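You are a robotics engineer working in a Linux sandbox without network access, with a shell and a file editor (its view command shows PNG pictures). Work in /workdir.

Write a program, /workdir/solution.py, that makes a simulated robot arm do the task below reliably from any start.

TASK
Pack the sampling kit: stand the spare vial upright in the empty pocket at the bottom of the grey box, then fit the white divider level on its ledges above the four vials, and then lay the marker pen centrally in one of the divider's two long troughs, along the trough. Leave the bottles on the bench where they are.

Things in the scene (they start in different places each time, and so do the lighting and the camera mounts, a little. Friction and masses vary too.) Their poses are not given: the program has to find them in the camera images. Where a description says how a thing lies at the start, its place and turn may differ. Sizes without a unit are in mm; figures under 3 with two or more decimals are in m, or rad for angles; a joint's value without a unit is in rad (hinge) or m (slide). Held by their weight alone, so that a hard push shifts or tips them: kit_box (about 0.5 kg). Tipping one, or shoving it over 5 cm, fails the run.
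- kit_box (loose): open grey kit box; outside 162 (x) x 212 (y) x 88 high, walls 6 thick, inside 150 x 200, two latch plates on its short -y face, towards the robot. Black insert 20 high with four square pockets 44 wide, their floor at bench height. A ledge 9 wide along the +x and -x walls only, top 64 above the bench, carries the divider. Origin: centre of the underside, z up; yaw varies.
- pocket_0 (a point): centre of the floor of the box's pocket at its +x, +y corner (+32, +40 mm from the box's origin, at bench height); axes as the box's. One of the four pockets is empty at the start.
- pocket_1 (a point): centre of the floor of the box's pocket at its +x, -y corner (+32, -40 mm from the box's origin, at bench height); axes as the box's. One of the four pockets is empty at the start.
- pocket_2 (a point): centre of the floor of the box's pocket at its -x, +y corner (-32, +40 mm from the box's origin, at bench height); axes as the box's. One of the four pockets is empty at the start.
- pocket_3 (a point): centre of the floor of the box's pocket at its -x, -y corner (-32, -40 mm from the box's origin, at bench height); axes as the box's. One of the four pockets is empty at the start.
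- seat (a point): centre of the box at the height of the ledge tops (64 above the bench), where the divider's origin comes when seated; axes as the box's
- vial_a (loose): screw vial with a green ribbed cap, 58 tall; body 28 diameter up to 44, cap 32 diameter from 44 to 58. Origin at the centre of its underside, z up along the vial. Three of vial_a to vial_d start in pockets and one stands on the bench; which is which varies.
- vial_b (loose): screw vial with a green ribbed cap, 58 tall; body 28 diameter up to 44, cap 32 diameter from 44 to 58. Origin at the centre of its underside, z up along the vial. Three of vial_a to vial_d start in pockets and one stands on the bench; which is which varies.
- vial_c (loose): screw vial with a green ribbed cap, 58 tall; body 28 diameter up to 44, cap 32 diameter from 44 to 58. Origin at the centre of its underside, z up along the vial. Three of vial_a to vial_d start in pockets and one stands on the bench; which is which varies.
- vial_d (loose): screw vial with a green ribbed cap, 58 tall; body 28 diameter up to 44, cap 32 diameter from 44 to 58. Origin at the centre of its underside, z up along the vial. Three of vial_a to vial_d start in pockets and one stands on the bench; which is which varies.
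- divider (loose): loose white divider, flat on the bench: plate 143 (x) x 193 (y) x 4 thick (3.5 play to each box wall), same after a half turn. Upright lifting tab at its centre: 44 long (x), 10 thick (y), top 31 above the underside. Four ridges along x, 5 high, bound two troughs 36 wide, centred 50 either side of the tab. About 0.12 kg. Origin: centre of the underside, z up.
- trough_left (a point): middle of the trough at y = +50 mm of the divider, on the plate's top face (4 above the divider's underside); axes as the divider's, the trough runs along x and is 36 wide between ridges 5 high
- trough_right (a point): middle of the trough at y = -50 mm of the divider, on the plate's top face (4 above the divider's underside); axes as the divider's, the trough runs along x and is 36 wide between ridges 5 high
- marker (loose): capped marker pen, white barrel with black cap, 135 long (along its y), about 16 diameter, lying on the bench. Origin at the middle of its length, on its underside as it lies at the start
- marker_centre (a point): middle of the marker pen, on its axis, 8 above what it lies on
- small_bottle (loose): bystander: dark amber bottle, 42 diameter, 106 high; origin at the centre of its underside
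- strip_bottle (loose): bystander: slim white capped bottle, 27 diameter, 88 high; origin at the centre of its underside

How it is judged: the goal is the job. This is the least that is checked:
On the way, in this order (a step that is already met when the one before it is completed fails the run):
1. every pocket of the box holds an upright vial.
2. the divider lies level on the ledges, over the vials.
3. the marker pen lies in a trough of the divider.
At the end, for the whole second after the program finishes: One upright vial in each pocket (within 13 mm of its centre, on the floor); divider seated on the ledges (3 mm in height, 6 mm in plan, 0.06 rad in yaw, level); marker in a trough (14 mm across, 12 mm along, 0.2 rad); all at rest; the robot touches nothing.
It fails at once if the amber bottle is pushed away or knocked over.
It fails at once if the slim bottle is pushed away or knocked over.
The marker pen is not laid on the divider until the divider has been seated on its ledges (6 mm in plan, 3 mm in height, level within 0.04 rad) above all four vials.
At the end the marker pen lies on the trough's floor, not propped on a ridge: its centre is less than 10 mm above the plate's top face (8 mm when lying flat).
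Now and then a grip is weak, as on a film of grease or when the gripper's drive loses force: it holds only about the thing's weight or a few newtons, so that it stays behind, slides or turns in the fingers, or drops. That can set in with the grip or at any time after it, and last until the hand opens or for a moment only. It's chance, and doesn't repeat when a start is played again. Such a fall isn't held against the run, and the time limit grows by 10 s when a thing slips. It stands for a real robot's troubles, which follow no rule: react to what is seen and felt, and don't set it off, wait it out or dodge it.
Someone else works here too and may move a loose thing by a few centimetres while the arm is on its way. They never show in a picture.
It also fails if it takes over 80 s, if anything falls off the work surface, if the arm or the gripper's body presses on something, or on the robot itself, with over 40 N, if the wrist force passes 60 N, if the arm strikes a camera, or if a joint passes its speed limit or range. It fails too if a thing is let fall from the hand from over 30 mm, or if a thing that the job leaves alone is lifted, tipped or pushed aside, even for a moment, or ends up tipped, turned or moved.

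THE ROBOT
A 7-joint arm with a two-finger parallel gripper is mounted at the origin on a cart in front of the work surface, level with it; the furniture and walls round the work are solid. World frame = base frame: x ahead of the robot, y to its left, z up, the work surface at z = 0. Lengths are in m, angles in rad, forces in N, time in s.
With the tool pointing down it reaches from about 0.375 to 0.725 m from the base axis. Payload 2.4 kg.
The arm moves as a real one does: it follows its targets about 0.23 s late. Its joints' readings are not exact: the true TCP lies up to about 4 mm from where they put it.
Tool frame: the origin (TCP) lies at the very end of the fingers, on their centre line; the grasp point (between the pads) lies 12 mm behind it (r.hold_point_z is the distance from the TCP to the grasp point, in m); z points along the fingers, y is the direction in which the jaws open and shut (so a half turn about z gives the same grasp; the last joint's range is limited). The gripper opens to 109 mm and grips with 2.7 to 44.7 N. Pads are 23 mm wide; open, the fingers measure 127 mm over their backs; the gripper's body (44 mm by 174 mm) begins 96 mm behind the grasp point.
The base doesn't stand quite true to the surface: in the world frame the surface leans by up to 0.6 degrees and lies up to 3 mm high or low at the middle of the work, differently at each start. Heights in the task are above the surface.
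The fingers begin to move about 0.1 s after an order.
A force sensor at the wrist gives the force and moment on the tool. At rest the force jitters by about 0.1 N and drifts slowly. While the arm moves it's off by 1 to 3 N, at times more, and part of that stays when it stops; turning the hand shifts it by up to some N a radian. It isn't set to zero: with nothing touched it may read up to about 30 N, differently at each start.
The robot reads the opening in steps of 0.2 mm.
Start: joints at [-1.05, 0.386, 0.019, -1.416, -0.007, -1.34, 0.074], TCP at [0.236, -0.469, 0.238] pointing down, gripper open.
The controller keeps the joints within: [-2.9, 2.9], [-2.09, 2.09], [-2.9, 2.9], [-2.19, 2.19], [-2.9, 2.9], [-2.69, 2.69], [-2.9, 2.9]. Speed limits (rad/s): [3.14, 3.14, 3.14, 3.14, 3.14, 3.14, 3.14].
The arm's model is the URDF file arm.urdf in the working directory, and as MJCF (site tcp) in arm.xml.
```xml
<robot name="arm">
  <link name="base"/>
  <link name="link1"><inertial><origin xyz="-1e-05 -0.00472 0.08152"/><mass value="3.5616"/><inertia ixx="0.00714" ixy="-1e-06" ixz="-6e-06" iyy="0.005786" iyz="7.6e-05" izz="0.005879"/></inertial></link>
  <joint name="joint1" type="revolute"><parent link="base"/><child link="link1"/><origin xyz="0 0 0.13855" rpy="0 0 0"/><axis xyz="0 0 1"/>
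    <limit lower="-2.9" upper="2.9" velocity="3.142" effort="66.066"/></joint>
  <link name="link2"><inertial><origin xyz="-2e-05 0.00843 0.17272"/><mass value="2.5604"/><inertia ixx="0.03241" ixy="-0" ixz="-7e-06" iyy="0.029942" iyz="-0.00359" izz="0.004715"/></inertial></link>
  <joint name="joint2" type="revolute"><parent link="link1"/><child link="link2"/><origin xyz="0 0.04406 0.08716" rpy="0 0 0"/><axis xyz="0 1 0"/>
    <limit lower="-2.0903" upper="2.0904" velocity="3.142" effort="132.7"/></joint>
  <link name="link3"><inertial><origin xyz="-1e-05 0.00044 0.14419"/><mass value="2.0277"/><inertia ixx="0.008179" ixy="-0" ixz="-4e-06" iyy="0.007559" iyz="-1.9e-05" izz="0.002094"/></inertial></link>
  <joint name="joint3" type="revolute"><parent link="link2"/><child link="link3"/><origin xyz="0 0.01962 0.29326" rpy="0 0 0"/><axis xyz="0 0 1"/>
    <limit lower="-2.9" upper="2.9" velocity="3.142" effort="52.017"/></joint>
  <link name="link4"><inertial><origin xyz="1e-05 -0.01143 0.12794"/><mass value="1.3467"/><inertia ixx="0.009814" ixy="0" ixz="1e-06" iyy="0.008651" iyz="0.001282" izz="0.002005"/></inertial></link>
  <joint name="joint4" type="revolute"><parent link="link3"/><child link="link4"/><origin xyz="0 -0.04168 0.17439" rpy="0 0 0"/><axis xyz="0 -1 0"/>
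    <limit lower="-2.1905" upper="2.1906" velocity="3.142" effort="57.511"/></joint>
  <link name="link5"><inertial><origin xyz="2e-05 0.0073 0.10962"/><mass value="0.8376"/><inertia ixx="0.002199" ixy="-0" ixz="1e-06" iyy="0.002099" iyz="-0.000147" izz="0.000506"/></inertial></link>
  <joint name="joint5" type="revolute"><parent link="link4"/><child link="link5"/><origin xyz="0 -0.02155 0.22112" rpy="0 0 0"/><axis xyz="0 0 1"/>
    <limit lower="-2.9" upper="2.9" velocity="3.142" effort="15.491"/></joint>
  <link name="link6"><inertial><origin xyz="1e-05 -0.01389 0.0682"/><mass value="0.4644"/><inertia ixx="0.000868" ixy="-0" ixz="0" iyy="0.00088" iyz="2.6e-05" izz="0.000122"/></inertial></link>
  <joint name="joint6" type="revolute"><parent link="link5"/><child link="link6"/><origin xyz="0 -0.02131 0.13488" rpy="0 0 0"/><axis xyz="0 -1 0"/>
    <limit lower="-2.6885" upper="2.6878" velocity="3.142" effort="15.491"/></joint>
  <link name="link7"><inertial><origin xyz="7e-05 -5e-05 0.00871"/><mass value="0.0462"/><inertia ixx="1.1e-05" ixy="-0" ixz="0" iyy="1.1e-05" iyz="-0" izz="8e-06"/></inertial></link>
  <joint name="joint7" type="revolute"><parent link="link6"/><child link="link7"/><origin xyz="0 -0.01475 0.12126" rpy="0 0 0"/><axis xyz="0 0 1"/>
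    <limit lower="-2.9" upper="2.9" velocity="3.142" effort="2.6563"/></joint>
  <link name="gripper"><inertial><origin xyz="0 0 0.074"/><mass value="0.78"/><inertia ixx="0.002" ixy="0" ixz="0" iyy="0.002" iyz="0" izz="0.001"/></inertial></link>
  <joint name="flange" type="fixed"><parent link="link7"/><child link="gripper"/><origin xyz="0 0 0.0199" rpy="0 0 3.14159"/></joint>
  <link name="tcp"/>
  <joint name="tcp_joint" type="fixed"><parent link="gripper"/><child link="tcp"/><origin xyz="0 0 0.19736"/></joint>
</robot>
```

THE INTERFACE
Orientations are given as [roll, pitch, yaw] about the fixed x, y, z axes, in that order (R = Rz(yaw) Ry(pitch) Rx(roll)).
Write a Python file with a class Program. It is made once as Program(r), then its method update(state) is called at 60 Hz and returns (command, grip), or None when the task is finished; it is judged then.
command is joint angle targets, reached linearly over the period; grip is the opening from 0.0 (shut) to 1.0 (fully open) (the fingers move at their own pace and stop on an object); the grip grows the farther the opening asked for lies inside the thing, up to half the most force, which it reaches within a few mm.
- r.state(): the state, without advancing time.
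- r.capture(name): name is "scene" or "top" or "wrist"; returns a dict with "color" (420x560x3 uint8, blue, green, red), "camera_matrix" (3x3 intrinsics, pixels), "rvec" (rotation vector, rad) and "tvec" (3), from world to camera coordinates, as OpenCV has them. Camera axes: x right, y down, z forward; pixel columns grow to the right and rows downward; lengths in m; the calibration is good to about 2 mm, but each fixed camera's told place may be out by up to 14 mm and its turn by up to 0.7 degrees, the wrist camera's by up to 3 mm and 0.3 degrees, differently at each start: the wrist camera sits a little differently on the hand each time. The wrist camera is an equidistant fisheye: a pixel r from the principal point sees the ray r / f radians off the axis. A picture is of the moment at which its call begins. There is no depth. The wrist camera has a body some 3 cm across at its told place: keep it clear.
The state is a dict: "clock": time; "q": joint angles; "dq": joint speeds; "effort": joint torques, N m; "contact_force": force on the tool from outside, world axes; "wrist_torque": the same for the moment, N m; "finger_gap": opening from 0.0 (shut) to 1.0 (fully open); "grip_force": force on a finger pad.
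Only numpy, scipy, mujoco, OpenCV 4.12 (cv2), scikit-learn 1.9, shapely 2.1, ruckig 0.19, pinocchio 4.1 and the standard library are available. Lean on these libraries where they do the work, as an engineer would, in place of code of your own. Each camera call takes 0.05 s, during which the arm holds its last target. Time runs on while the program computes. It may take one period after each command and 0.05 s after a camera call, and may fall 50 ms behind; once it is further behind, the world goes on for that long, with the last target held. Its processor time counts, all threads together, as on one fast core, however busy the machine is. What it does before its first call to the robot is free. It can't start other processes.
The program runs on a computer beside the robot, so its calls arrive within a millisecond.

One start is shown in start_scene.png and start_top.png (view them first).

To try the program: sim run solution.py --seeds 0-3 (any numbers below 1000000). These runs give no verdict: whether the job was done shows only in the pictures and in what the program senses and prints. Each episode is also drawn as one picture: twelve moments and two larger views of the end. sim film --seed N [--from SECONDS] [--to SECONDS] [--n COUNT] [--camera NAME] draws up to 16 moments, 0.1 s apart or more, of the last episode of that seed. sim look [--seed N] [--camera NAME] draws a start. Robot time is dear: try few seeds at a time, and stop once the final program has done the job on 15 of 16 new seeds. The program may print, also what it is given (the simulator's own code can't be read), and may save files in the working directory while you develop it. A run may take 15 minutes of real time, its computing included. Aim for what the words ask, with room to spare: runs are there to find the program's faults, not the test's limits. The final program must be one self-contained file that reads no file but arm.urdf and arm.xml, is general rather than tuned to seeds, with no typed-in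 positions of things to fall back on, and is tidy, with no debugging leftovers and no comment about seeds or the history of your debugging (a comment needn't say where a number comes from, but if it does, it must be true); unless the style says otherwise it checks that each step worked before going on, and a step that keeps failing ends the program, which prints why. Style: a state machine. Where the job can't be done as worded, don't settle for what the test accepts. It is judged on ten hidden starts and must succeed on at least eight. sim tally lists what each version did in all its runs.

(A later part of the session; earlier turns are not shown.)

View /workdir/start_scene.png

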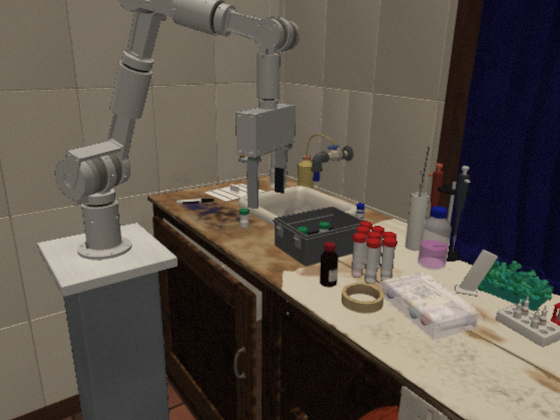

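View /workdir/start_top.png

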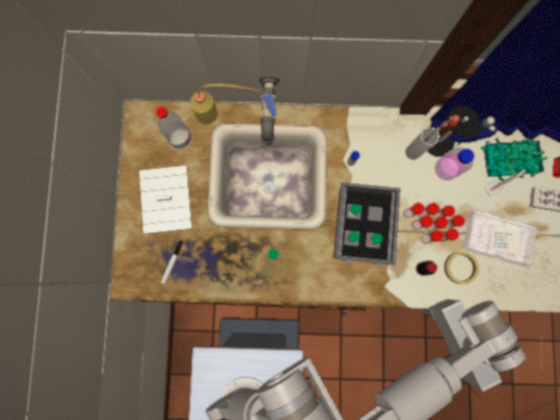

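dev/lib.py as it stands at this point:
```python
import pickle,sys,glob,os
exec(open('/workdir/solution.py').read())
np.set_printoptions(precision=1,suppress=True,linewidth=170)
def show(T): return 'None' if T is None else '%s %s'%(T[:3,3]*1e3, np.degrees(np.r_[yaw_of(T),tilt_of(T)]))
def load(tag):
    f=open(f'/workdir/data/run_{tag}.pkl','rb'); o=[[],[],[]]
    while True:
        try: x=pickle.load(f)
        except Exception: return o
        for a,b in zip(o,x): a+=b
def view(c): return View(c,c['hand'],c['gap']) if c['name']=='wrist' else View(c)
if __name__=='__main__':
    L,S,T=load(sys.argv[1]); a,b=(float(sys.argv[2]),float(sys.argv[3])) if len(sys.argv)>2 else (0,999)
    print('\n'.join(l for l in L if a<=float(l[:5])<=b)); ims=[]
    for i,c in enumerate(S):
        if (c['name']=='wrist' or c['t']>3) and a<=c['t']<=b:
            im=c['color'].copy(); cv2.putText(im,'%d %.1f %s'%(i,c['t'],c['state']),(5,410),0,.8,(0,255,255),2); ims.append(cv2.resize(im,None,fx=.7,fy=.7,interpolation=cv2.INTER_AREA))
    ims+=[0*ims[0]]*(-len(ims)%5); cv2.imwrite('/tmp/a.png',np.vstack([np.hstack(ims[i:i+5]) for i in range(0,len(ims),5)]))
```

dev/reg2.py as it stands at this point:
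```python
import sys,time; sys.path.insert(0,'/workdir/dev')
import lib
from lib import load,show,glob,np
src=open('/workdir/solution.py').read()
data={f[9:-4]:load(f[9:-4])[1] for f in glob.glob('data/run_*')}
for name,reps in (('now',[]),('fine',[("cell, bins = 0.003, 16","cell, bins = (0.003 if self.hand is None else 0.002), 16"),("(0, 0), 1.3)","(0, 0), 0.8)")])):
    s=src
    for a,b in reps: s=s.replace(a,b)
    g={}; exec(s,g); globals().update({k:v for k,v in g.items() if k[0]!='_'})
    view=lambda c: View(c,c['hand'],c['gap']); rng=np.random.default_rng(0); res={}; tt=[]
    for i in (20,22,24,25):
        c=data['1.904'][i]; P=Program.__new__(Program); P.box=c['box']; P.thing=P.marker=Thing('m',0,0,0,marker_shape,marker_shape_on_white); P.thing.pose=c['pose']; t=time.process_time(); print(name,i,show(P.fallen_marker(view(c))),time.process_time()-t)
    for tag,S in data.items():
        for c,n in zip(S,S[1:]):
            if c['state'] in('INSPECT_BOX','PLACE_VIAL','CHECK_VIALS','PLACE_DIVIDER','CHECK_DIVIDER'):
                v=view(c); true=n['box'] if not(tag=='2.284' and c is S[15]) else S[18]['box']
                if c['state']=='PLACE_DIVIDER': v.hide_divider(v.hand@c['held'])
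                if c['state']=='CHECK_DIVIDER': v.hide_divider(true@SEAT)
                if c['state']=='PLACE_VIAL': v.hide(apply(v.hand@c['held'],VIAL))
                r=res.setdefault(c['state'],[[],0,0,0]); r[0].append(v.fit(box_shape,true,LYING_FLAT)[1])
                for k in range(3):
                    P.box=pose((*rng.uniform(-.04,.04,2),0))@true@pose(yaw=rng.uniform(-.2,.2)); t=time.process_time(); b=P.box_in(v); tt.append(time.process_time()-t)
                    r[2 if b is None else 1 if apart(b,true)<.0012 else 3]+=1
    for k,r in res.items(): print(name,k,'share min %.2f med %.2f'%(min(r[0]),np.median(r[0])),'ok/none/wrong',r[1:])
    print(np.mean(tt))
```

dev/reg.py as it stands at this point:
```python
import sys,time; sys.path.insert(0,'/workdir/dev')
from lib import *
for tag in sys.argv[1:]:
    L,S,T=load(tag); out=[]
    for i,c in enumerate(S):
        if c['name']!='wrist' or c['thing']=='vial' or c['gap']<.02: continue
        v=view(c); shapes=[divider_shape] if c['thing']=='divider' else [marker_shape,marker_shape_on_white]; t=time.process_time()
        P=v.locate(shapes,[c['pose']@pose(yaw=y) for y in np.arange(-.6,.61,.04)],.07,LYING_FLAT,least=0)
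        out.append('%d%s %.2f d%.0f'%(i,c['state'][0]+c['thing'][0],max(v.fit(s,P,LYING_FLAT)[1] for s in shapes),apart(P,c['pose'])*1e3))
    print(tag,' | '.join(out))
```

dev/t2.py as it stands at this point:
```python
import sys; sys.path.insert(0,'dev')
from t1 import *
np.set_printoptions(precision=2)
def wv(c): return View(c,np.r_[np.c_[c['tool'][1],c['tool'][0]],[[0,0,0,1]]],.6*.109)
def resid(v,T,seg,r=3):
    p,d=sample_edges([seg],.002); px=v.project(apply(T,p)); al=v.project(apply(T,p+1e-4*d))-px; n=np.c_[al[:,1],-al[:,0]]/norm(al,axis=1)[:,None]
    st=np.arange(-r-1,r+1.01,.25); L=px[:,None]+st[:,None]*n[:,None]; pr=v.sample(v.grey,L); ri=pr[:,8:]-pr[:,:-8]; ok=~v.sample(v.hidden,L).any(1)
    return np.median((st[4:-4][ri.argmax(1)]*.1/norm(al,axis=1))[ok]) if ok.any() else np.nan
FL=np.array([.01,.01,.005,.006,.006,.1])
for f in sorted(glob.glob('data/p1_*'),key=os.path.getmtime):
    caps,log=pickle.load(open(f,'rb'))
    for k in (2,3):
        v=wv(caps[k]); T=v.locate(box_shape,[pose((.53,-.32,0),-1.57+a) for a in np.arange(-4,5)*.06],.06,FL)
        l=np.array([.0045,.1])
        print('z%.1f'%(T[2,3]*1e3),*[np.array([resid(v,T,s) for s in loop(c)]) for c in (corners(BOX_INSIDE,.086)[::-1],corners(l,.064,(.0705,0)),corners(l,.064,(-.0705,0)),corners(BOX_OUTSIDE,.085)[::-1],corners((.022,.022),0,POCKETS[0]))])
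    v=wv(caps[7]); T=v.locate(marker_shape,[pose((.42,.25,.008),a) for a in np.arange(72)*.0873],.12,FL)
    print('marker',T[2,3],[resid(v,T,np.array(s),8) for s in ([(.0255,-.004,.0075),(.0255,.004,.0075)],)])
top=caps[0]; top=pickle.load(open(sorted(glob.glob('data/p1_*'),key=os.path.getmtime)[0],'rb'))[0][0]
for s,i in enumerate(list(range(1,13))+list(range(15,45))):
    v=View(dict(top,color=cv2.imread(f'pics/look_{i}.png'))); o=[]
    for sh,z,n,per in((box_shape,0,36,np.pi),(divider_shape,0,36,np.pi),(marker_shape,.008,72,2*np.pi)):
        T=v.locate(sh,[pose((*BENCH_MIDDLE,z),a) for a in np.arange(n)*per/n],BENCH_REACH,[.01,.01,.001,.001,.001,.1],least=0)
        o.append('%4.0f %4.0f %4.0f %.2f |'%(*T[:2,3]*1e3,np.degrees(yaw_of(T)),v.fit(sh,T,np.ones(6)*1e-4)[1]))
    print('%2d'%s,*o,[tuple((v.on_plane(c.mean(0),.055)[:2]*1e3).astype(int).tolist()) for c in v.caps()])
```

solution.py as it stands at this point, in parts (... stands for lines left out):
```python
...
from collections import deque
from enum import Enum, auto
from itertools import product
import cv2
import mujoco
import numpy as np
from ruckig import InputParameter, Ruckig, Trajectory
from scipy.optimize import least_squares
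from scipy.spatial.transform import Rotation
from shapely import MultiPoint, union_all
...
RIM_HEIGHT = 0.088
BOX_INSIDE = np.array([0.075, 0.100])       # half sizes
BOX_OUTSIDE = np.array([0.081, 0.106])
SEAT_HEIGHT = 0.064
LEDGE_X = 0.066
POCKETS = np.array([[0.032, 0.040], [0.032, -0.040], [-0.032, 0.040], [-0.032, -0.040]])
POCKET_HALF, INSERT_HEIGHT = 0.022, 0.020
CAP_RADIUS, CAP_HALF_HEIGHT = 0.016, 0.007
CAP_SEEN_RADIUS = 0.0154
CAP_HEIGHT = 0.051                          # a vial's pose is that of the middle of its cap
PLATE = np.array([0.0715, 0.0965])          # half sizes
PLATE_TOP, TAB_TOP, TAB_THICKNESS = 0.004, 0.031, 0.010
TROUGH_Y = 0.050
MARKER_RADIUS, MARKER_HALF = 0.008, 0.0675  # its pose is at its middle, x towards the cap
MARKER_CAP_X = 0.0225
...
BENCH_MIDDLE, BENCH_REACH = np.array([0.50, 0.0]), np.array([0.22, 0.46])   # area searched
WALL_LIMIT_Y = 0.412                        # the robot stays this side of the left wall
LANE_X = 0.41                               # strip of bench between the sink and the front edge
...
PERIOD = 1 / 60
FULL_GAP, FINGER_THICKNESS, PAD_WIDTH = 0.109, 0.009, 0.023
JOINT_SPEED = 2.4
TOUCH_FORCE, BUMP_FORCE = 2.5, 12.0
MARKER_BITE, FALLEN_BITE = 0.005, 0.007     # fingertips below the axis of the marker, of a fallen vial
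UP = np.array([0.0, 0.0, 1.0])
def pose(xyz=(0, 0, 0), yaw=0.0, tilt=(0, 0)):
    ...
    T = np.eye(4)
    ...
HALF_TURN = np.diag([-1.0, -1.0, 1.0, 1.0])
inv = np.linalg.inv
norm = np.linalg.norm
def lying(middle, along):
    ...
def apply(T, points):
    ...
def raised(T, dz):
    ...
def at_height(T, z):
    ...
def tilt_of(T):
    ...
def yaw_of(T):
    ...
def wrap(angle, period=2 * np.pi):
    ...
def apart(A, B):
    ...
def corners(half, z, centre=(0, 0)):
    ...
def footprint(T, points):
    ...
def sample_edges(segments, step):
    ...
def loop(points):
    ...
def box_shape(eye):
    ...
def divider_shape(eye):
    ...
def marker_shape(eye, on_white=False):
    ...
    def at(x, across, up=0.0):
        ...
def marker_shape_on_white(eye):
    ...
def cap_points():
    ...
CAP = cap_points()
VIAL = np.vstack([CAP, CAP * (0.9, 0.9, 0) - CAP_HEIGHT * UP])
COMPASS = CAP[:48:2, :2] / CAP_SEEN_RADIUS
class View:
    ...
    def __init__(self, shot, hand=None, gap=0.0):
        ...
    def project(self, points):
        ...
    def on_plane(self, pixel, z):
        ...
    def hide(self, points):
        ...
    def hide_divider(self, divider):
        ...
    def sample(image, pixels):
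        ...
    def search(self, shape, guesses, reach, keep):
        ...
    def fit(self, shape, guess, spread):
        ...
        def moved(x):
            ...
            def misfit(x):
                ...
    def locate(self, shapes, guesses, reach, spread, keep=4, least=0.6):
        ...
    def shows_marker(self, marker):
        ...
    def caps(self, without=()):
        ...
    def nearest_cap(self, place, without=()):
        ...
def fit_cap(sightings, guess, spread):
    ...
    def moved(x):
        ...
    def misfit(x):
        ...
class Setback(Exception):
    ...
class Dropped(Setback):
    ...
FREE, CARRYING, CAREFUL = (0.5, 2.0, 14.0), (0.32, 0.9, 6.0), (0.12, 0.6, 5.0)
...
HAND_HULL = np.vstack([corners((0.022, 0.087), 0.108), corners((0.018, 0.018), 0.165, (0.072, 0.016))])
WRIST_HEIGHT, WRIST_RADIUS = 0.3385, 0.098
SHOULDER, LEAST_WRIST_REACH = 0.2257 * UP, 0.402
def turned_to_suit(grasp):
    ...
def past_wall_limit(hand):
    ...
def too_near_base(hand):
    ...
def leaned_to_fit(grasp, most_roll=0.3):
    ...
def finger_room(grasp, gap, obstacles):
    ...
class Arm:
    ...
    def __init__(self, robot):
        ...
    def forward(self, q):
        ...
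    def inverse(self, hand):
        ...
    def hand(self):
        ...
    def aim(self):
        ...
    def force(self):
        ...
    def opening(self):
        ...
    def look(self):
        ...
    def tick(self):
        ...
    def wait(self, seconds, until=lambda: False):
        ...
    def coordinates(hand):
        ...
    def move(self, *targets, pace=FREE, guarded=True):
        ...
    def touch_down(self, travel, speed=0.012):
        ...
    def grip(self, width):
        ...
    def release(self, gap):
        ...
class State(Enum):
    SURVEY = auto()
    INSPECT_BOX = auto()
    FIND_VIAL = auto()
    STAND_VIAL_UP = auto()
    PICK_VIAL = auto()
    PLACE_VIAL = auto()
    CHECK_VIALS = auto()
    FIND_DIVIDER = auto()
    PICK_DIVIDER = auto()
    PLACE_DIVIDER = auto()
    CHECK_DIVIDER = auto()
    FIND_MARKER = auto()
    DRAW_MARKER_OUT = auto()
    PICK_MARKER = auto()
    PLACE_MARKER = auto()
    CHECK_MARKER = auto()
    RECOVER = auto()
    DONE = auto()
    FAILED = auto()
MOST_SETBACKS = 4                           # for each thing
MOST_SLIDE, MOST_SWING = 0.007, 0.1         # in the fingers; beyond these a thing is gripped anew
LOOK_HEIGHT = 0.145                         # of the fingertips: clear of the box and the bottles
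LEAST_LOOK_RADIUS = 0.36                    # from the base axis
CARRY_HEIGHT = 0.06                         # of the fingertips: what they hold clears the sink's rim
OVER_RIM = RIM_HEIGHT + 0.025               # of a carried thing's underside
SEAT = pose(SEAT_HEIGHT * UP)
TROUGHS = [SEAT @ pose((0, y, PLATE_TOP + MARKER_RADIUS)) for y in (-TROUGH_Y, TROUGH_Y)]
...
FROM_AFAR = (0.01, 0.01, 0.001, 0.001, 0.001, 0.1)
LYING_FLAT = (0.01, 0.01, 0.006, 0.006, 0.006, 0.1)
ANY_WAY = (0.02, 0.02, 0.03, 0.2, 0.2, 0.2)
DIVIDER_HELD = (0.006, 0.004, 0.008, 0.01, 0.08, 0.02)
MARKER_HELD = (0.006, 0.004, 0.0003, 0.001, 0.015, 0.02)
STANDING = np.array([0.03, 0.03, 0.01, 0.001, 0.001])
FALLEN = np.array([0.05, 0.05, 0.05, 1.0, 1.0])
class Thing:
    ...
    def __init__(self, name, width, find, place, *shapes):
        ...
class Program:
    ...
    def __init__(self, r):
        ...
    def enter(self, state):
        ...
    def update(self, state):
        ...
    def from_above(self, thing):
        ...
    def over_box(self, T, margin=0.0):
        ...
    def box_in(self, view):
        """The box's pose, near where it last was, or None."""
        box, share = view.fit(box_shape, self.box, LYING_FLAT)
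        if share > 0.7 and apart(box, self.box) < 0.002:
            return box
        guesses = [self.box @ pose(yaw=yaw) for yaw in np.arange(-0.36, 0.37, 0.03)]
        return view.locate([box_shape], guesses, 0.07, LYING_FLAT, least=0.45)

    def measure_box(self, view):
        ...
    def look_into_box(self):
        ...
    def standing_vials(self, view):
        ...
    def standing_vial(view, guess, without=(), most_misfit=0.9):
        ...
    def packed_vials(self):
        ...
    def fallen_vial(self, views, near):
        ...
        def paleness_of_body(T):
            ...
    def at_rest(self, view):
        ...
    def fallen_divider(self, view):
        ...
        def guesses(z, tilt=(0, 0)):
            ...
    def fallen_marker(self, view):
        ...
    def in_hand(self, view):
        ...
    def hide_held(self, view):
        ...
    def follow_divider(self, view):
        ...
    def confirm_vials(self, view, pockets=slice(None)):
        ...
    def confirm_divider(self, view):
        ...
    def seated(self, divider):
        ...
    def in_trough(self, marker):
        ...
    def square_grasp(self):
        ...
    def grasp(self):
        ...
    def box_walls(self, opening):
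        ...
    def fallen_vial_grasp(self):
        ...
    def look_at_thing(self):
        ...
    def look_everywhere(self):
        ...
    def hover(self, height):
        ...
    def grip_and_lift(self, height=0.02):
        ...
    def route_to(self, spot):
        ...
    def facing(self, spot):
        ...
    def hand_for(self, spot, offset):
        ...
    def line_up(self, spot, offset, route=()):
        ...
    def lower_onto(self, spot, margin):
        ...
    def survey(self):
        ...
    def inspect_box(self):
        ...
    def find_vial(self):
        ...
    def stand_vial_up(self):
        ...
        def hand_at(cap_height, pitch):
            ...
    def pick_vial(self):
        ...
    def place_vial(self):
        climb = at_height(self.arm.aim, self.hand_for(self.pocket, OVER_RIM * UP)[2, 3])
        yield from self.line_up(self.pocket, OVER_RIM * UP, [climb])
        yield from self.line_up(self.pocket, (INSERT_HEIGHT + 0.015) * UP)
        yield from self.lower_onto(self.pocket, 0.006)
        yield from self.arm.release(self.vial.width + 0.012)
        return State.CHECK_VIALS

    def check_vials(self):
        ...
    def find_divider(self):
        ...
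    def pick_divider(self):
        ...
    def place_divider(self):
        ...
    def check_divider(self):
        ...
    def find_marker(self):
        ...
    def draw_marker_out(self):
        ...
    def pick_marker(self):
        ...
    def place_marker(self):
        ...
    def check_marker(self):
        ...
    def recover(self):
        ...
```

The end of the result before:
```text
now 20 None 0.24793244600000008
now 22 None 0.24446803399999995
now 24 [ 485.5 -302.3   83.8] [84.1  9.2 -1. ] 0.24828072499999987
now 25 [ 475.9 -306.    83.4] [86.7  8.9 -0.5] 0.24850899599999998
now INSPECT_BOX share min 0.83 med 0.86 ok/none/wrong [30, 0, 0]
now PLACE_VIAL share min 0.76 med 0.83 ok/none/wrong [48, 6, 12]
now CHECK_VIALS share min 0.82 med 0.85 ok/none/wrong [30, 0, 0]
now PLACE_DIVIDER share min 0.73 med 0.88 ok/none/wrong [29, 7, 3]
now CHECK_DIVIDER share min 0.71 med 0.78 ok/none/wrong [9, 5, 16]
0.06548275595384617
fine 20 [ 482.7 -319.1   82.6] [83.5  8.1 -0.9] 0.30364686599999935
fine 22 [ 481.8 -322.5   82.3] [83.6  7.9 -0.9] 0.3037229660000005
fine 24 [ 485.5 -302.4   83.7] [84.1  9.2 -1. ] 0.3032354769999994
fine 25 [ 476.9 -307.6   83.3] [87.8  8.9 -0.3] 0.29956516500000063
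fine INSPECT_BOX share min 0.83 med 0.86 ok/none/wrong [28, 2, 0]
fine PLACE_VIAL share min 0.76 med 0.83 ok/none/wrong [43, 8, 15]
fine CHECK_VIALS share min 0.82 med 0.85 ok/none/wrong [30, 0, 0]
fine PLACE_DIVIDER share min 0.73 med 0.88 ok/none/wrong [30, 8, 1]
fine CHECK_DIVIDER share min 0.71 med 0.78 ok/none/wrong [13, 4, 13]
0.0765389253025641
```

```bash
cd /workdir; python3 - <<'E'
exec(open('dev/ed.py').read())
rep("cell, bins = 0.003, 16","cell, bins = (0.003 if self.hand is None else 0.002), 16"); rep("(0, 0), 1.3)","(0, 0), 0.8)")
rep('''        guesses = [self.box @ pose(yaw=yaw) for yaw in np.arange(-0.36, 0.37, 0.03)]
        return view.locate([box_shape], guesses, 0.07, LYING_FLAT, least=0.45)
''','''        # So deep a thing looks different from place to place: search patch by patch.
        fits = []
        for shift in product((-0.04, 0, 0.04), repeat=2):
            guesses = [self.box @ pose((*shift, 0), yaw) for yaw in np.arange(-0.3, 0.31, 0.03)]
            fits += [view.fit(box_shape, T, LYING_FLAT) for T in view.search(box_shape, guesses, 0.022, keep=2)]
        box, share = view.fit(box_shape, max(fits, key=lambda fit: fit[1])[0], LYING_FLAT)
        return box if share > 0.6 else None
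''')
rep("if share > 0.7 and apart(box, self.box) < 0.002:","if share > 0.72 and apart(box, self.box) < 0.002:")
E
sed -i "s/^for name,reps in .*/for name,reps in (('now',[]),):/; s/r\[2 if b is None/(b is not None and apart(b,true)>.0012 and print('   wrong',tag,c['state'],show(inv(true)@b),v.fit(box_shape,b,LYING_FLAT)[1],r[0][-1])); r[2 if b is None/" dev/reg2.py; OMP_NUM_THREADS=1 python3 dev/reg2.py
```

```text
now 20 [ 482.7 -319.1   82.6] [83.5  8.1 -0.9] 0.318745622
now 22 [ 481.8 -322.5   82.3] [83.6  7.9 -0.9] 0.31112814999999994
now 24 [ 485.5 -302.4   83.7] [84.1  9.2 -1. ] 0.308487398
now 25 [ 476.9 -307.6   83.3] [87.8  8.9 -0.3] 0.3160818799999998
   wrong -9.564 PLACE_VIAL [12.6  0.  -0. ] [-0.1  0.   0.1] 0.6062992125984252 0.7899159663865546
   wrong -9.564 CHECK_DIVIDER [-0.1  6.2  0.8] [-0.1 -0.  -0. ] 0.6213592233009708 0.7938144329896907
now INSPECT_BOX share min 0.83 med 0.86 ok/none/wrong [30, 0, 0]
now PLACE_VIAL share min 0.76 med 0.83 ok/none/wrong [62, 3, 1]
now CHECK_VIALS share min 0.82 med 0.85 ok/none/wrong [30, 0, 0]
now PLACE_DIVIDER share min 0.73 med 0.88 ok/none/wrong [39, 0, 0]
now CHECK_DIVIDER share min 0.71 med 0.78 ok/none/wrong [27, 2, 1]
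0.4175572976307689
```

```bash
cd /workdir; python3 - <<'E'
exec(open('dev/ed.py').read())
rep("return box if share > 0.6 else None","return box if share > 0.63 else None")
rep('''        yield from self.line_up(self.pocket, OVER_RIM * UP, [climb])
''','''        if self.vial.setbacks:
            # With the camera over the middle of the box, all of the box is in view.
            yield from self.line_up(pose(CAP_HEIGHT * UP), (-0.06, 0, OVER_RIM), route)
            route = []
        yield from self.line_up(self.pocket, OVER_RIM * UP, route)
''')
rep("climb = at_height(self.arm.aim, self.hand_for(self.pocket, OVER_RIM * UP)[2, 3])","route = [at_height(self.arm.aim, self.hand_for(self.pocket, OVER_RIM * UP)[2, 3])]")
E
for s in $(seq 42 89); do sim look --seed $s --camera top >/dev/null; done
python3 - <<'E'
import sys,time; sys.path.insert(0,'/workdir/dev')
from lib import *
top=load('4.229')[1][0]; ims=[]
class R:
    def state(s): return dict(q=np.array([-1.05,0.386,0.019,-1.416,-0.007,-1.34,0.074]),finger_gap=1)
    def capture(s,n): return dict(top,color=s.im)
for s,i in enumerate(list(range(1,13))+list(range(15,93))):
    r=R(); r.im=cv2.imread(f'pics/look_{i}.png'); P=Program(r)
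    try: list(P.survey())
    except Setback as e: print(s,'FAIL',e); continue
    v=View(r.capture(0)); caps=[c for c in v.caps() if (np.abs(v.on_plane(c.mean(0),.05)[:2]-BENCH_MIDDLE)<BENCH_REACH).all()]
    sh=[v.fit(a,b,FROM_AFAR)[1] for a,b in((box_shape,P.box),(divider_shape,P.divider.pose),(marker_shape,P.marker.pose))]
    if len(caps)!=4 or sh[0]<.6 or min(sh[1:])<.85 or P.marker.pose[1,3]>.35 or norm(P.marker.pose[:2,3])<.4: print(s,len(caps),np.array(sh)*100,show(P.marker.pose),show(P.vial.pose))
print('done',s)
E
sed -n '/^# -* arm/,$p' solution.py
```

```text
7 4 [78.2 70.8 97.1] [433.  255.5   8. ] [118.2   0.    0. ] [ 466.4 -171.7   51. ] [ 0. -0.  0.]
19 4 [ 74.7 100.  100. ] [543.8 381.6   8. ] [175.3  -0.   -0. ] [447.8 -35.5  51. ] [ 0. -0.  0.]
30 4 [ 79.9 100.   98.5] [398.8 363.9   8. ] [-10.1   0.    0. ] [450.4 -81.2  51. ] [ 0. -0.  0.]
60 4 [ 82.1 100.   97.1] [378.5 356.1   8. ] [31.1  0.  -0. ] [ 451.9 -102.7   51. ] [ 0. -0.  0.]
done 89
# ---------------------------------------------------------------- arm

class Setback(Exception):
    """A step did not work."""


class Dropped(Setback):
    """The fingers have lost what they held."""


# Limits of speed, acceleration and jerk along a path
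FREE, CARRYING, CAREFUL = (0.5, 2.0, 14.0), (0.32, 0.9, 6.0), (0.12, 0.6, 5.0)

# Outermost points of the gripper's body and of the camera, in the hand's frame
HAND_HULL = np.vstack([corners((0.022, 0.087), 0.108), corners((0.018, 0.018), 0.165, (0.072, 0.016))])
WRIST_HEIGHT, WRIST_RADIUS = 0.3385, 0.098
SHOULDER, LEAST_WRIST_REACH = 0.2257 * UP, 0.402


def turned_to_suit(grasp):
    """Of a grasp and its half turn, the one in the last joint's range whose camera is farther
    from the wall."""
    heading = np.arctan2(grasp[1, 3], grasp[0, 3])
    options = [T for T in (grasp, grasp @ HALF_TURN) if abs(wrap(yaw_of(T) - heading)) < 2.7]
    return min(options, key=lambda T: T[1, 0])


def past_wall_limit(hand):
    """How far the hand or the wrist reaches beyond the limit kept from the wall."""
    farthest = max(apply(hand, HAND_HULL)[:, 1].max(), apply(hand, WRIST_HEIGHT * UP)[1] + WRIST_RADIUS)
    return farthest - WALL_LIMIT_Y


def too_near_base(hand):
    return norm(apply(hand, WRIST_HEIGHT * UP) - SHOULDER) < LEAST_WRIST_REACH


def leaned_to_fit(grasp, most_roll=0.3):
    """The grasp, leaned as little as keeps the robot off the wall and the elbow in its range.
    The roll, which lifts one fingertip above the other, is limited."""
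    away = np.array([0, -1, 0]) if past_wall_limit(grasp) > 0 else grasp[:3, 3] / norm(grasp[:2, 3])
    for lean in np.arange(0, 0.6, 0.01):
        roll, pitch, _ = lean * np.cross(UP, away) @ grasp[:3, :3]
        hand = grasp @ pose(tilt=(np.clip(roll, -most_roll, most_roll), pitch))
        if past_wall_limit(hand) <= 0 and not too_near_base(hand):
            return hand
    raise Setback("it is too close to the wall or to the robot's base")


def finger_room(grasp, gap, obstacles):
    """Distance in plan from the fingertips to the obstacles."""
    half, middle = (PAD_WIDTH / 2, FINGER_THICKNESS / 2), (gap + FINGER_THICKNESS) / 2
    return min(obstacles.distance(footprint(grasp, corners(half, 0, (0, y)))) for y in (-middle, middle))


class Arm:
    """Moves the hand and the fingers. The generators yield once for each control period."""

    def __init__(self, robot):
        self.model = mujoco.MjModel.from_xml_path("arm.xml")
        self.data = mujoco.MjData(self.model)
        self.robot = robot
        self.state = robot.state()
        self.q = np.array(self.state["q"])
        self.gap = FULL_GAP
        self.held_gap = None                # the fingers' gap on what they hold

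    def forward(self, q):
        self.data.qpos[:] = q
        mujoco.mj_kinematics(self.model, self.data)
        hand = np.eye(4)
        hand[:3, :3] = self.data.site_xmat[0].reshape(3, 3) * [1, -1, -1]
        hand[:3, 3] = self.data.site_xpos[0]
        return hand

    def inverse(self, hand):
        """Joint angles for a pose near the present one, with the third joint drawn towards zero."""
        q, jacobian = self.q.copy(), np.zeros((7, 7))
        jacobian[6, 2] = 1
        for _ in range(3):
            now = self.forward(q)
            mujoco.mj_comPos(self.model, self.data)
            mujoco.mj_jacSite(self.model, self.data, jacobian[:3], jacobian[3:6], 0)
            turn = Rotation.from_matrix(hand[:3, :3] @ now[:3, :3].T).as_rotvec()
            error = np.r_[hand[:3, 3] - now[:3, 3], turn, 0.97 * self.q[2] - q[2]]
            q += np.linalg.solve(jacobian.T @ jacobian + 1e-5 * np.eye(7), jacobian.T @ error)
        if norm(error) > 0.002 or (np.abs(q) > self.model.jnt_range[:, 1] - 0.015).any():
            raise Setback("the place is out of the arm's reach")
        return q

    @property
    def hand(self):
        return self.forward(self.state["q"])

    @property
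    def aim(self):
        return self.forward(self.q)

    @property
    def force(self):
        return np.array(self.state["contact_force"])

    @property
    def opening(self):
        return self.state["finger_gap"] * FULL_GAP

    def look(self):
        self.state = self.robot.state()
        return View(self.robot.capture("wrist"), self.hand, self.opening)

    def tick(self):
        yield
        if self.held_gap is not None and self.opening < self.held_gap - 0.005:
            self.held_gap = None
            raise Dropped("it slipped out of the fingers")

    def wait(self, seconds, until=lambda: False):
        for _ in range(round(seconds / PERIOD)):
            yield from self.tick()
            if until():
                break

    @staticmethod
    def coordinates(hand):
        heading = np.arctan2(hand[1, 3], hand[0, 3])
        return np.r_[hand[:3, 3], heading + wrap(yaw_of(hand) - heading), tilt_of(hand)]

    def move(self, *targets, pace=FREE, guarded=True):
        """Goes through the targets on straight lines with rounded corners, and comes to rest."""
        if any(past_wall_limit(T) > 0.005 for T in targets):
            raise Setback("the hand would come too close to the wall")
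        stops = np.array([self.coordinates(T) for T in (self.aim, *targets)])
        legs, end, overlap = [], 0.0, 0.0
        for change in np.diff(stops, axis=0):
            length = max(norm(change[:3]) + 0.4 * norm(change[4:]), 0.25 * abs(change[3]), 1e-5)
            request, profile = InputParameter(1), Trajectory(1)
            request.current_position, request.target_position = [0.0], [length]
            request.max_velocity, request.max_acceleration, request.max_jerk = ([limit] for limit in pace)
            Ruckig(1).calculate(request, profile)
            start = end - min(overlap, profile.duration / 2)
            legs.append((start, profile, change / length))
            end, overlap = start + profile.duration, min(0.3, profile.duration / 2)
        clock, forces = 0.0, deque([self.force], maxlen=20)
        while clock < end + 0.8 and (clock < end or np.abs(self.state["q"] - self.q).max() > 0.002):
            for step in PERIOD * 0.8 ** np.arange(20):
                now = stops[0] + sum(way * profile.at_time(np.clip(clock + step - start, 0, profile.duration))[0][0]
                                     for start, profile, way in legs)
                q = self.inverse(pose(now[:3], now[3], now[4:]))
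                if np.abs(q - self.q).max() < JOINT_SPEED * PERIOD:
                    break
            clock, self.q = clock + step, q
            yield from self.tick()
            forces.append(self.force)
            if guarded and norm(forces[-1] - forces[0]) > BUMP_FORCE:
                self.q = np.array(self.state["q"])
                raise Setback("the hand met something")

    def touch_down(self, travel, speed=0.012):
        """Lowers the hand until it meets something; returns whether it did."""
        free, hand = self.force[2], self.aim
        for depth in np.arange(0, travel + 0.3 * speed, speed * PERIOD):
            self.q = self.inverse(raised(hand, -min(depth, travel)))
            yield from self.tick()
            if self.force[2] - free > TOUCH_FORCE:
                self.q = self.inverse(at_height(hand, self.hand[2, 3] + 0.0003))
                yield from self.wait(0.25)
                return True
        return False

    def grip(self, width):
        self.gap = max(width - 0.012, 0.0)
        yield from self.wait(1.0, lambda: self.opening < width + 0.002)
        yield from self.wait(0.35)
        if not width - 0.0055 < self.opening < width + 0.004:
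            raise Setback("the fingers did not close on it")
        self.held_gap = self.opening

    def release(self, gap):
        self.held_gap, self.gap = None, gap
        yield from self.wait(1.0, lambda: self.opening > gap - 0.001)
        yield from self.wait(0.1)


# ---------------------------------------------------------------- the job

class State(Enum):
    SURVEY = auto()
    INSPECT_BOX = auto()
    FIND_VIAL = auto()
    STAND_VIAL_UP = auto()
    PICK_VIAL = auto()
    PLACE_VIAL = auto()
    CHECK_VIALS = auto()
    FIND_DIVIDER = auto()
    PICK_DIVIDER = auto()
    PLACE_DIVIDER = auto()
    CHECK_DIVIDER = auto()
    FIND_MARKER = auto()
    DRAW_MARKER_OUT = auto()
    PICK_MARKER = auto()
    PLACE_MARKER = auto()
    CHECK_MARKER = auto()
    RECOVER = auto()
    DONE = auto()
    FAILED = auto()


MOST_SETBACKS = 4                           # for each thing
MOST_SLIDE, MOST_SWING = 0.007, 0.1         # in the fingers; beyond these a thing is gripped anew
LOOK_HEIGHT = 0.145                         # of the fingertips: clear of the box and the bottles
LEAST_LOOK_RADIUS = 0.36                    # from the base axis
CARRY_HEIGHT = 0.06                         # of the fingertips: what they hold clears the sink's rim
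OVER_RIM = RIM_HEIGHT + 0.025               # of a carried thing's underside
SEAT = pose(SEAT_HEIGHT * UP)
TROUGHS = [SEAT @ pose((0, y, PLATE_TOP + MARKER_RADIUS)) for y in (-TROUGH_Y, TROUGH_Y)]

# How far a guess may be out: along x, y, z and about x, y, z
FROM_AFAR = (0.01, 0.01, 0.001, 0.001, 0.001, 0.1)
LYING_FLAT = (0.01, 0.01, 0.006, 0.006, 0.006, 0.1)
ANY_WAY = (0.02, 0.02, 0.03, 0.2, 0.2, 0.2)
DIVIDER_HELD = (0.006, 0.004, 0.008, 0.01, 0.08, 0.02)
MARKER_HELD = (0.006, 0.004, 0.0003, 0.001, 0.015, 0.02)
STANDING = np.array([0.03, 0.03, 0.01, 0.001, 0.001])
FALLEN = np.array([0.05, 0.05, 0.05, 1.0, 1.0])


class Thing:
    """A thing to be packed and what is known of it."""

    def __init__(self, name, width, find, place, *shapes):
        self.name, self.width, self.shapes = name, width, shapes
        self.find, self.place = find, place     # the states that take its step up again
        self.pose = None
        self.held = None                    # its pose in the hand's frame
        self.setbacks = 0


class Program:
    """A state machine. Each state is the generator method of its name and returns the next state;
    a Setback raised in any state leads to RECOVER, and too many of them to FAILED."""

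    def __init__(self, r):
        cv2.setNumThreads(1)
        self.robot, self.arm = r, Arm(r)
        self.park = self.arm.aim            # out of the top camera's way
        self.vial = Thing("vial", 2 * CAP_RADIUS, State.FIND_VIAL, State.PLACE_VIAL)
        self.divider = Thing("divider", TAB_THICKNESS, State.FIND_DIVIDER, State.PLACE_DIVIDER, divider_shape)
        self.marker = Thing("marker", 2 * MARKER_RADIUS, State.FIND_MARKER, State.PLACE_MARKER,
                            marker_shape, marker_shape_on_white)
        self.thing = self.vial
        self.box = None
        self.pocket = None                  # pose in the box of a vial in the empty pocket
        self.packed = []                    # poses in the box of the other vials
        self.enter(State.SURVEY)

    def enter(self, state):
        self.state = state
        self.steps = None if state in (State.DONE, State.FAILED) else getattr(self, state.name.lower())()

    def update(self, state):
        self.arm.state = state
        while self.steps is not None:
            try:
                next(self.steps)
                return self.arm.q, self.arm.gap / FULL_GAP
            except StopIteration as finished:
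                self.enter(finished.value)
            except Setback as why:
                print(f"{state['clock']:.1f} s, {self.state.name}: {why}")
                if isinstance(why, Dropped):
                    last = self.arm.hand @ self.thing.held
                    self.thing.pose = pose(last[:3, 3], yaw_of(last))
                self.thing.setbacks += 1
                self.enter(State.RECOVER if self.thing.setbacks <= MOST_SETBACKS else State.FAILED)
        print("The kit is packed." if self.state is State.DONE else
              f"Stopped: packing the {self.thing.name} keeps failing, for the reasons above.")
        return None

    # ------------------------------------------------------------ looking

    def from_above(self, thing):
        """Finds a thing anywhere on the bench with the top camera; None if it is not seen."""
        view = View(self.robot.capture("top"))
        if thing is self.vial:
            caps = [pose(view.on_plane(outline.mean(axis=0), CAP_HEIGHT)) for outline in view.caps()]
            caps = [T for T in caps if (np.abs(T[:2, 3] - BENCH_MIDDLE) < BENCH_REACH).all()]
            return next((T for T in caps if not self.over_box(T)), None)
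        z = 0 if thing is self.divider else MARKER_RADIUS
        guesses = [pose((*BENCH_MIDDLE, z), yaw) for yaw in np.radians(range(0, 360, 5))]
        return view.locate(thing.shapes[:1], guesses, BENCH_REACH, FROM_AFAR)

    def over_box(self, T, margin=0.0):
        return (np.abs((inv(self.box) @ T)[:2, 3]) < BOX_OUTSIDE + margin).all()

    def box_in(self, view):
        """The box's pose, near where it last was, or None."""
        box, share = view.fit(box_shape, self.box, LYING_FLAT)
        if share > 0.72 and apart(box, self.box) < 0.002:
            return box
        # So deep a thing looks different from place to place: search patch by patch.
        fits = []
        for shift in product((-0.04, 0, 0.04), repeat=2):
            guesses = [self.box @ pose((*shift, 0), yaw) for yaw in np.arange(-0.3, 0.31, 0.03)]
            fits += [view.fit(box_shape, T, LYING_FLAT) for T in view.search(box_shape, guesses, 0.022, keep=2)]
        box, share = view.fit(box_shape, max(fits, key=lambda fit: fit[1])[0], LYING_FLAT)
        return box if share > 0.63 else None

    def measure_box(self, view):
        box = self.box_in(view)
        if box is None:
            raise Setback("the box is not seen")
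        self.box = box

    def look_into_box(self):
        above = self.box @ pose((-0.06, -0.015, LOOK_HEIGHT))
        yield from self.arm.move(at_height(self.arm.aim, max(self.arm.aim[2, 3], LOOK_HEIGHT - 0.01)), above)
        return self.arm.look()

    def standing_vials(self, view):
        """For each pocket, the pose in the box of the vial that stands in it, or None."""
        vials = []
        for pocket in POCKETS:
            guess = self.box @ pose((*pocket, CAP_HEIGHT))
            cap = self.standing_vial(view, guess)
            in_pocket = cap is not None and apart(cap, guess) < 0.013 and abs(cap[2, 3] - guess[2, 3]) < 0.01
            vials.append(inv(self.box) @ cap if in_pocket else None)
        return vials

    @staticmethod
    def standing_vial(view, guess, without=(), most_misfit=0.9):
        outline = view.nearest_cap(guess[:3, 3], without)
< truncated lines 337-539 >
...bove = raised(self.grasp(), height)
            if self.over_box(before, 0.05):
                across = at_height(above, max(above[2, 3], self.arm.aim[2, 3]))
                yield from self.arm.move(across, above, pace=CAREFUL)
            else:
                yield from self.arm.move(above)
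            found = self.at_rest(self.arm.look())
            if found is None:
                raise Setback("it is not seen from close by")
            self.thing.pose = found
            if apart(found, before) < 0.004 and abs(wrap(yaw_of(found) - yaw_of(before))) < 0.06:
                return
        raise Setback("it does not keep still")

    def grip_and_lift(self, height=0.02):
        """Grips the thing, lifts it a little and checks that it came along as it was gripped."""
        arm, thing = self.arm, self.thing
        yield from arm.grip(thing.width)
        grasp = arm.aim
        held = inv(arm.hand) @ thing.pose
        # The pads square the thing up; it keeps only its pitch about the jaws.
        gripped = thing.held = lying(held[:3, 3], held[:3, 0] * (1, 0, 1))
        yield from arm.move(raised(grasp, height), pace=CAREFUL, guarded=False)
        seen = self.in_hand(arm.look())
        change = thing.held - gripped
        if not seen or norm(change[[0, 2], 3]) > MOST_SLIDE or abs(change[2, 0]) > MOST_SWING:
            yield from arm.touch_down(height, speed=0.02)
            yield from arm.release(thing.width + 0.012)
            raise Setback("it slid in the fingers")

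    def route_to(self, spot):
        """A way towards the box that keeps the thing low over the bench, and not over the sink."""
        over = self.hand_for(spot, (OVER_RIM - SEAT_HEIGHT) * UP)
        route = [at_height(self.arm.aim, max(self.arm.aim[2, 3], CARRY_HEIGHT))]
        (x, y, z), climb_y = route[0][:3, 3], self.box[1, 3] + 0.31
        if y > climb_y + 0.05:
            turn_y = min(y, WALL_LIMIT_Y - 0.17)
            route.append(pose((LANE_X - x, turn_y - y, 0)) @ route[0])
            route.append(pose((LANE_X, climb_y, z), yaw_of(over), tilt_of(over)))
        sag = PLATE[1] * norm(tilt_of(route[-1] @ self.thing.held))
        return route + [at_height(route[-1], max(over[2, 3] + sag, z))]

    def facing(self, spot):
        """Of a spot in the box and its half turn, the one that suits the thing as it is held."""
        return spot if self.thing.held[0, 0] > 0 else spot @ HALF_TURN

    def hand_for(self, spot, offset):
        """The hand's pose that holds the thing at an offset from a spot in the box."""
        return self.box @ pose(offset) @ spot @ inv(self.thing.held)

    def line_up(self, spot, offset, route=()):
        """Holds the thing at an offset from its spot, until the camera agrees that it is there."""
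        for _ in range(4):
            target = self.hand_for(spot, offset)
            yield from self.arm.move(*route, target, pace=CARRYING)
            view, route = self.arm.look(), ()
            self.in_hand(view)
            self.hide_held(view)
            if self.thing is self.marker:
                self.follow_divider(view)
            else:
                self.measure_box(view)
            if apart(target, self.hand_for(spot, offset)) < 0.004:
                return view
        raise Setback("it does not line up with the box")

    def lower_onto(self, spot, margin):
        """Sets the thing down on its spot by feel."""
        yield from self.arm.move(self.hand_for(spot, margin * UP), pace=CAREFUL)
        yield from self.arm.touch_down(margin + 0.009)
        self.thing.pose = self.box @ spot

    # ------------------------------------------------------------ states

    def survey(self):
        yield from self.arm.wait(PERIOD)
        view = View(self.robot.capture("top"))
        guesses = [pose((*BENCH_MIDDLE, 0), yaw) for yaw in np.radians(range(-180, 0, 4))]
        self.box = view.locate([box_shape], guesses, BENCH_REACH, FROM_AFAR, least=0.25)
        if self.box is None:
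            raise Setback("the top camera does not see the box")
        for thing in (self.vial, self.divider, self.marker):
            thing.pose = self.from_above(thing)
            if thing.pose is None:
                raise Setback(f"the top camera does not see the {thing.name}")
        return State.INSPECT_BOX

    def inspect_box(self):
        view = yield from self.look_into_box()
        self.measure_box(view)
        vials = self.standing_vials(view)
        empty = [pocket for pocket, vial in zip(POCKETS, vials) if vial is None]
        if len(empty) != 1:
            raise Setback(f"{len(empty)} pockets look empty")
        self.pocket = pose((*empty[0], CAP_HEIGHT))
        self.packed = [vial for vial in vials if vial is not None]
        return State.FIND_VIAL

    def find_vial(self):
        vial = self.vial
        on_bench = pose((*vial.pose[:2, 3], self.box[2, 3] + CAP_HEIGHT), yaw_of(self.box))
        if self.over_box(vial.pose):
            self.arm.gap = FULL_GAP
            view = yield from self.look_into_box()
            self.measure_box(view)
            if all(T is not None for T in self.standing_vials(view)):
                return State.CHECK_VIALS
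        else:
            view = yield from self.look_at_thing()
        found = self.standing_vial(view, on_bench, self.packed_vials())
        if found is not None and abs(found[2, 3] - on_bench[2, 3]) < 0.015 and not self.over_box(found):
            vial.pose = found
            return State.PICK_VIAL
        outline = view.nearest_cap(on_bench[:3, 3], self.packed_vials())
        if outline is None:
            yield from self.look_everywhere()
        near, views = view.on_plane(outline.mean(axis=0), 0.03), []
        self.arm.gap = FULL_GAP
        for side in (-0.055, 0.025):
            above = pose((*near[:2], LOOK_HEIGHT - 0.02), yaw_of(self.box))
            yield from self.arm.move(above @ pose((-0.06, side, 0)))
            views.append(self.arm.look())
        found = self.fallen_vial(views, near)
        if found is None:
            raise Setback("how it lies cannot be made out")
        if norm(tilt_of(found)) < 0.15:
            vial.pose = pose(found[:3, 3], yaw_of(self.box))
            return State.CHECK_VIALS if apart(found, self.box @ self.pocket) < 0.01 else State.PICK_VIAL
        vial.pose = found
        return State.STAND_VIAL_UP

    def stand_vial_up(self):
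        """Takes a fallen vial to the open bench and turns it upright there."""
        arm, vial = self.arm, self.vial
        grasp, arm.gap = self.fallen_vial_grasp()
        clear = OVER_RIM + 0.02 if self.over_box(grasp, 0.03) else 0.07
        approach = clear - 0.035 - grasp[2, 3]
        yield from arm.move(at_height(grasp, clear), raised(grasp, approach))
        yield from arm.touch_down(approach, speed=0.035)
        yield from arm.grip(vial.width - 0.002)
        vial.held = inv(arm.hand) @ vial.pose
        tilt = np.arctan2(vial.held[0, 2], vial.held[2, 2])     # in the hand, about the jaws
        bench = pose((LANE_X + 0.02, self.box[1, 3] + 0.33, self.box[2, 3]), -np.pi / 2)

        def hand_at(cap_height, pitch):
            return bench @ pose(cap_height * UP, tilt=(0, pitch)) @ pose(vial.held[:3, 3] * (-1, 0, -1))

        route = [at_height(grasp, clear), at_height(bench, clear)]
        if abs(tilt) > 1.05:
            # Too far over to be turned in one go: lay it down and grip it again with a slanted hand.
            yield from arm.move(*route, hand_at(CAP_RADIUS + 0.008, np.sign(tilt) * np.pi / 2 - tilt))
            yield from arm.touch_down(0.018, speed=0.02)
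            yield from arm.release(vial.width + 0.012)
            tilt = np.sign(tilt) * np.pi / 4
            vial.held = pose(FALLEN_BITE * UP, tilt=(0, tilt))
            yield from arm.move(hand_at(CAP_RADIUS + 0.003, tilt))
            yield from arm.grip(vial.width - 0.002)
            route = [raised(arm.aim, 0.05)]
        yield from arm.move(*route, hand_at(CAP_HEIGHT + 0.025, -tilt), hand_at(CAP_HEIGHT + 0.012, -tilt))
        yield from arm.touch_down(0.024, speed=0.02)
        vial.pose = bench @ pose(CAP_HEIGHT * UP)
        yield from arm.release(vial.width + 0.026)
        yield from arm.move(at_height(arm.aim, 0.09))
        return State.PICK_VIAL

    def pick_vial(self):
        yield from self.hover(0.036)
        yield from self.arm.move(self.grasp(), pace=CAREFUL)
        yield from self.grip_and_lift()
        return State.PLACE_VIAL

    def place_vial(self):
        route = [at_height(self.arm.aim, self.hand_for(self.pocket, OVER_RIM * UP)[2, 3])]
        if self.vial.setbacks:
            # With the camera over the middle of the box, all of the box is in view.
            yield from self.line_up(pose(CAP_HEIGHT * UP), (-0.06, 0, OVER_RIM), route)
            route = []
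        yield from self.line_up(self.pocket, OVER_RIM * UP, route)
        yield from self.line_up(self.pocket, (INSERT_HEIGHT + 0.015) * UP)
        yield from self.lower_onto(self.pocket, 0.006)
        yield from self.arm.release(self.vial.width + 0.012)
        return State.CHECK_VIALS

    def check_vials(self):
        view = yield from self.look_into_box()
        self.measure_box(view)
        self.confirm_vials(view)
        self.thing = self.divider
        return State.FIND_DIVIDER

    def find_divider(self):
        view = yield from self.look_at_thing()
        found = self.fallen_divider(view) if self.divider.setbacks else self.at_rest(view)
        if found is None:
            yield from self.look_everywhere()
        self.divider.pose = found
        return State.CHECK_DIVIDER if self.seated(found) else State.PICK_DIVIDER

    def pick_divider(self):
        yield from self.hover(0.034)
        yield from self.arm.move(self.grasp(), pace=CAREFUL)
        yield from self.grip_and_lift()
        return State.PLACE_DIVIDER

    def place_divider(self):
        seat, rim = self.facing(SEAT), RIM_HEIGHT - SEAT_HEIGHT
        route = self.route_to(seat)
        # Held short of the seat, the divider leaves part of the box in view. After a fall it is
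        # first held farther back, to see that the nearer vials still stand.
        looks = [(0.14, POCKETS[:, 0] < 0)] if self.divider.setbacks else []
        for short, pockets in looks + [(0.08, POCKETS[:, 0] > 0)]:
            view = yield from self.line_up(seat, (-short, 0, OVER_RIM - SEAT_HEIGHT), route)
            self.confirm_vials(view, pockets)
            route = []
        yield from self.arm.move(*(self.hand_for(seat, (rim + gap) * UP) for gap in (0.02, 0.005)), pace=CARRYING)
        if (yield from self.arm.touch_down(0.012, speed=0.016)):
            raise Setback("it caught on the rim")
        yield from self.lower_onto(seat, 0.004)
        yield from self.arm.release(self.divider.width + 0.02)
        return State.CHECK_DIVIDER

    def check_divider(self):
        view = yield from self.look_into_box()
        self.confirm_divider(view)
        self.thing = self.marker
        return State.FIND_MARKER

    def find_marker(self):
        view = yield from (self.look_into_box() if self.over_box(self.marker.pose) else self.look_at_thing())
        found = None if self.marker.setbacks else self.at_rest(view)
        if found is None:
            found = self.fallen_marker(view)
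        if found is None:
            yield from self.look_everywhere()
        self.marker.pose = found
        if self.in_trough(found):
            return State.CHECK_MARKER
        grasp = self.square_grasp()
        slight_lean = grasp @ pose(tilt=(0.13, 0.25) * grasp[0, :2])
        return State.DRAW_MARKER_OUT if past_wall_limit(slight_lean) > 0 else State.PICK_MARKER

    def draw_marker_out(self):
        """Beside the wall the gripper's body has no room to stand across the marker. The fingers
        straddle it askew, and turn it by closing as they draw it away."""
        arm, marker = self.arm, self.marker
        lie = wrap(yaw_of(marker.pose), np.pi)
        yaw = max(np.radians(55), abs(lie)) * (1 if lie > 0.1 else -1)
        skew = abs(yaw - lie)
        straddle = leaned_to_fit(turned_to_suit(pose(marker.pose[:3, 3], yaw)), most_roll=0)
        arm.gap = PAD_WIDTH * np.tan(skew) + marker.width / np.cos(skew) + 0.016
        yield from arm.move(raised(straddle, 0.04), raised(straddle, 0.014), pace=CARRYING)
        yield from arm.touch_down(0.026, speed=0.018)
        for _ in arm.move(raised(arm.aim, 0.002), pose((0, -0.07, 0.003)) @ arm.aim, pace=CAREFUL):
            arm.gap = max(arm.gap - 0.05 * PERIOD, marker.width + 0.004)
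            yield
        marker.pose = pose((0, -0.07, 0)) @ marker.pose @ pose(yaw=yaw - lie)
        yield from arm.release(marker.width + 0.02)
        yield from arm.move(raised(arm.aim, 0.03))
        return State.FIND_MARKER

    def pick_marker(self):
        arm = self.arm
        yield from self.hover(0.03)
        # The fingertips feel for what the marker lies on, then grip just above it.
        arm.gap = self.marker.width + 0.012
        grasp = self.grasp()
        low_tip = np.abs(grasp[2, :2]) @ (PAD_WIDTH / 2, arm.gap / 2 + FINGER_THICKNESS)
        yield from arm.move(raised(grasp, 0.005 + low_tip), pace=CAREFUL)
        if (yield from arm.touch_down(0.016)):
            yield from arm.move(raised(arm.aim, max(MARKER_RADIUS - MARKER_BITE - low_tip, 0)), guarded=False)
        yield from self.grip_and_lift()
        return State.PLACE_MARKER

    def place_marker(self):
        trough = self.facing(inv(self.box) @ self.divider.pose @ inv(SEAT) @ TROUGHS[0])
        yield from self.line_up(trough, (OVER_RIM - SEAT_HEIGHT) * UP, self.route_to(trough))
        yield from self.lower_onto(trough, 0.008)
        # Lifted a little, the fingers open over the trough's ridges.
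        yield from self.arm.release(self.marker.width + 0.002)
        yield from self.arm.move(raised(self.arm.aim, 0.003), pace=CAREFUL, guarded=False)
        yield from self.arm.release(self.marker.width + 0.014)
        return State.CHECK_MARKER

    def check_marker(self):
        view = yield from self.look_into_box()
        marker = self.at_rest(view)
        self.confirm_divider(view)
        if marker is None or not self.in_trough(marker):
            raise Setback("the marker does not lie centrally in a trough")
        return State.DONE

    def recover(self):
        """Backs away, and takes the present thing's step up again."""
        arm, thing = self.arm, self.thing
        yield from arm.wait(0.3)
        if self.pocket is None:
            return State.SURVEY if self.marker.pose is None else State.INSPECT_BOX
        if arm.held_gap is not None:
            yield from arm.move(raised(arm.aim, 0.015), pace=CAREFUL, guarded=False)
            return thing.place
        yield from arm.release(max(arm.gap, thing.width + 0.008))
        yield from arm.move(at_height(arm.aim, max(arm.aim[2, 3], LOOK_HEIGHT)), guarded=False)
        return thing.find
```

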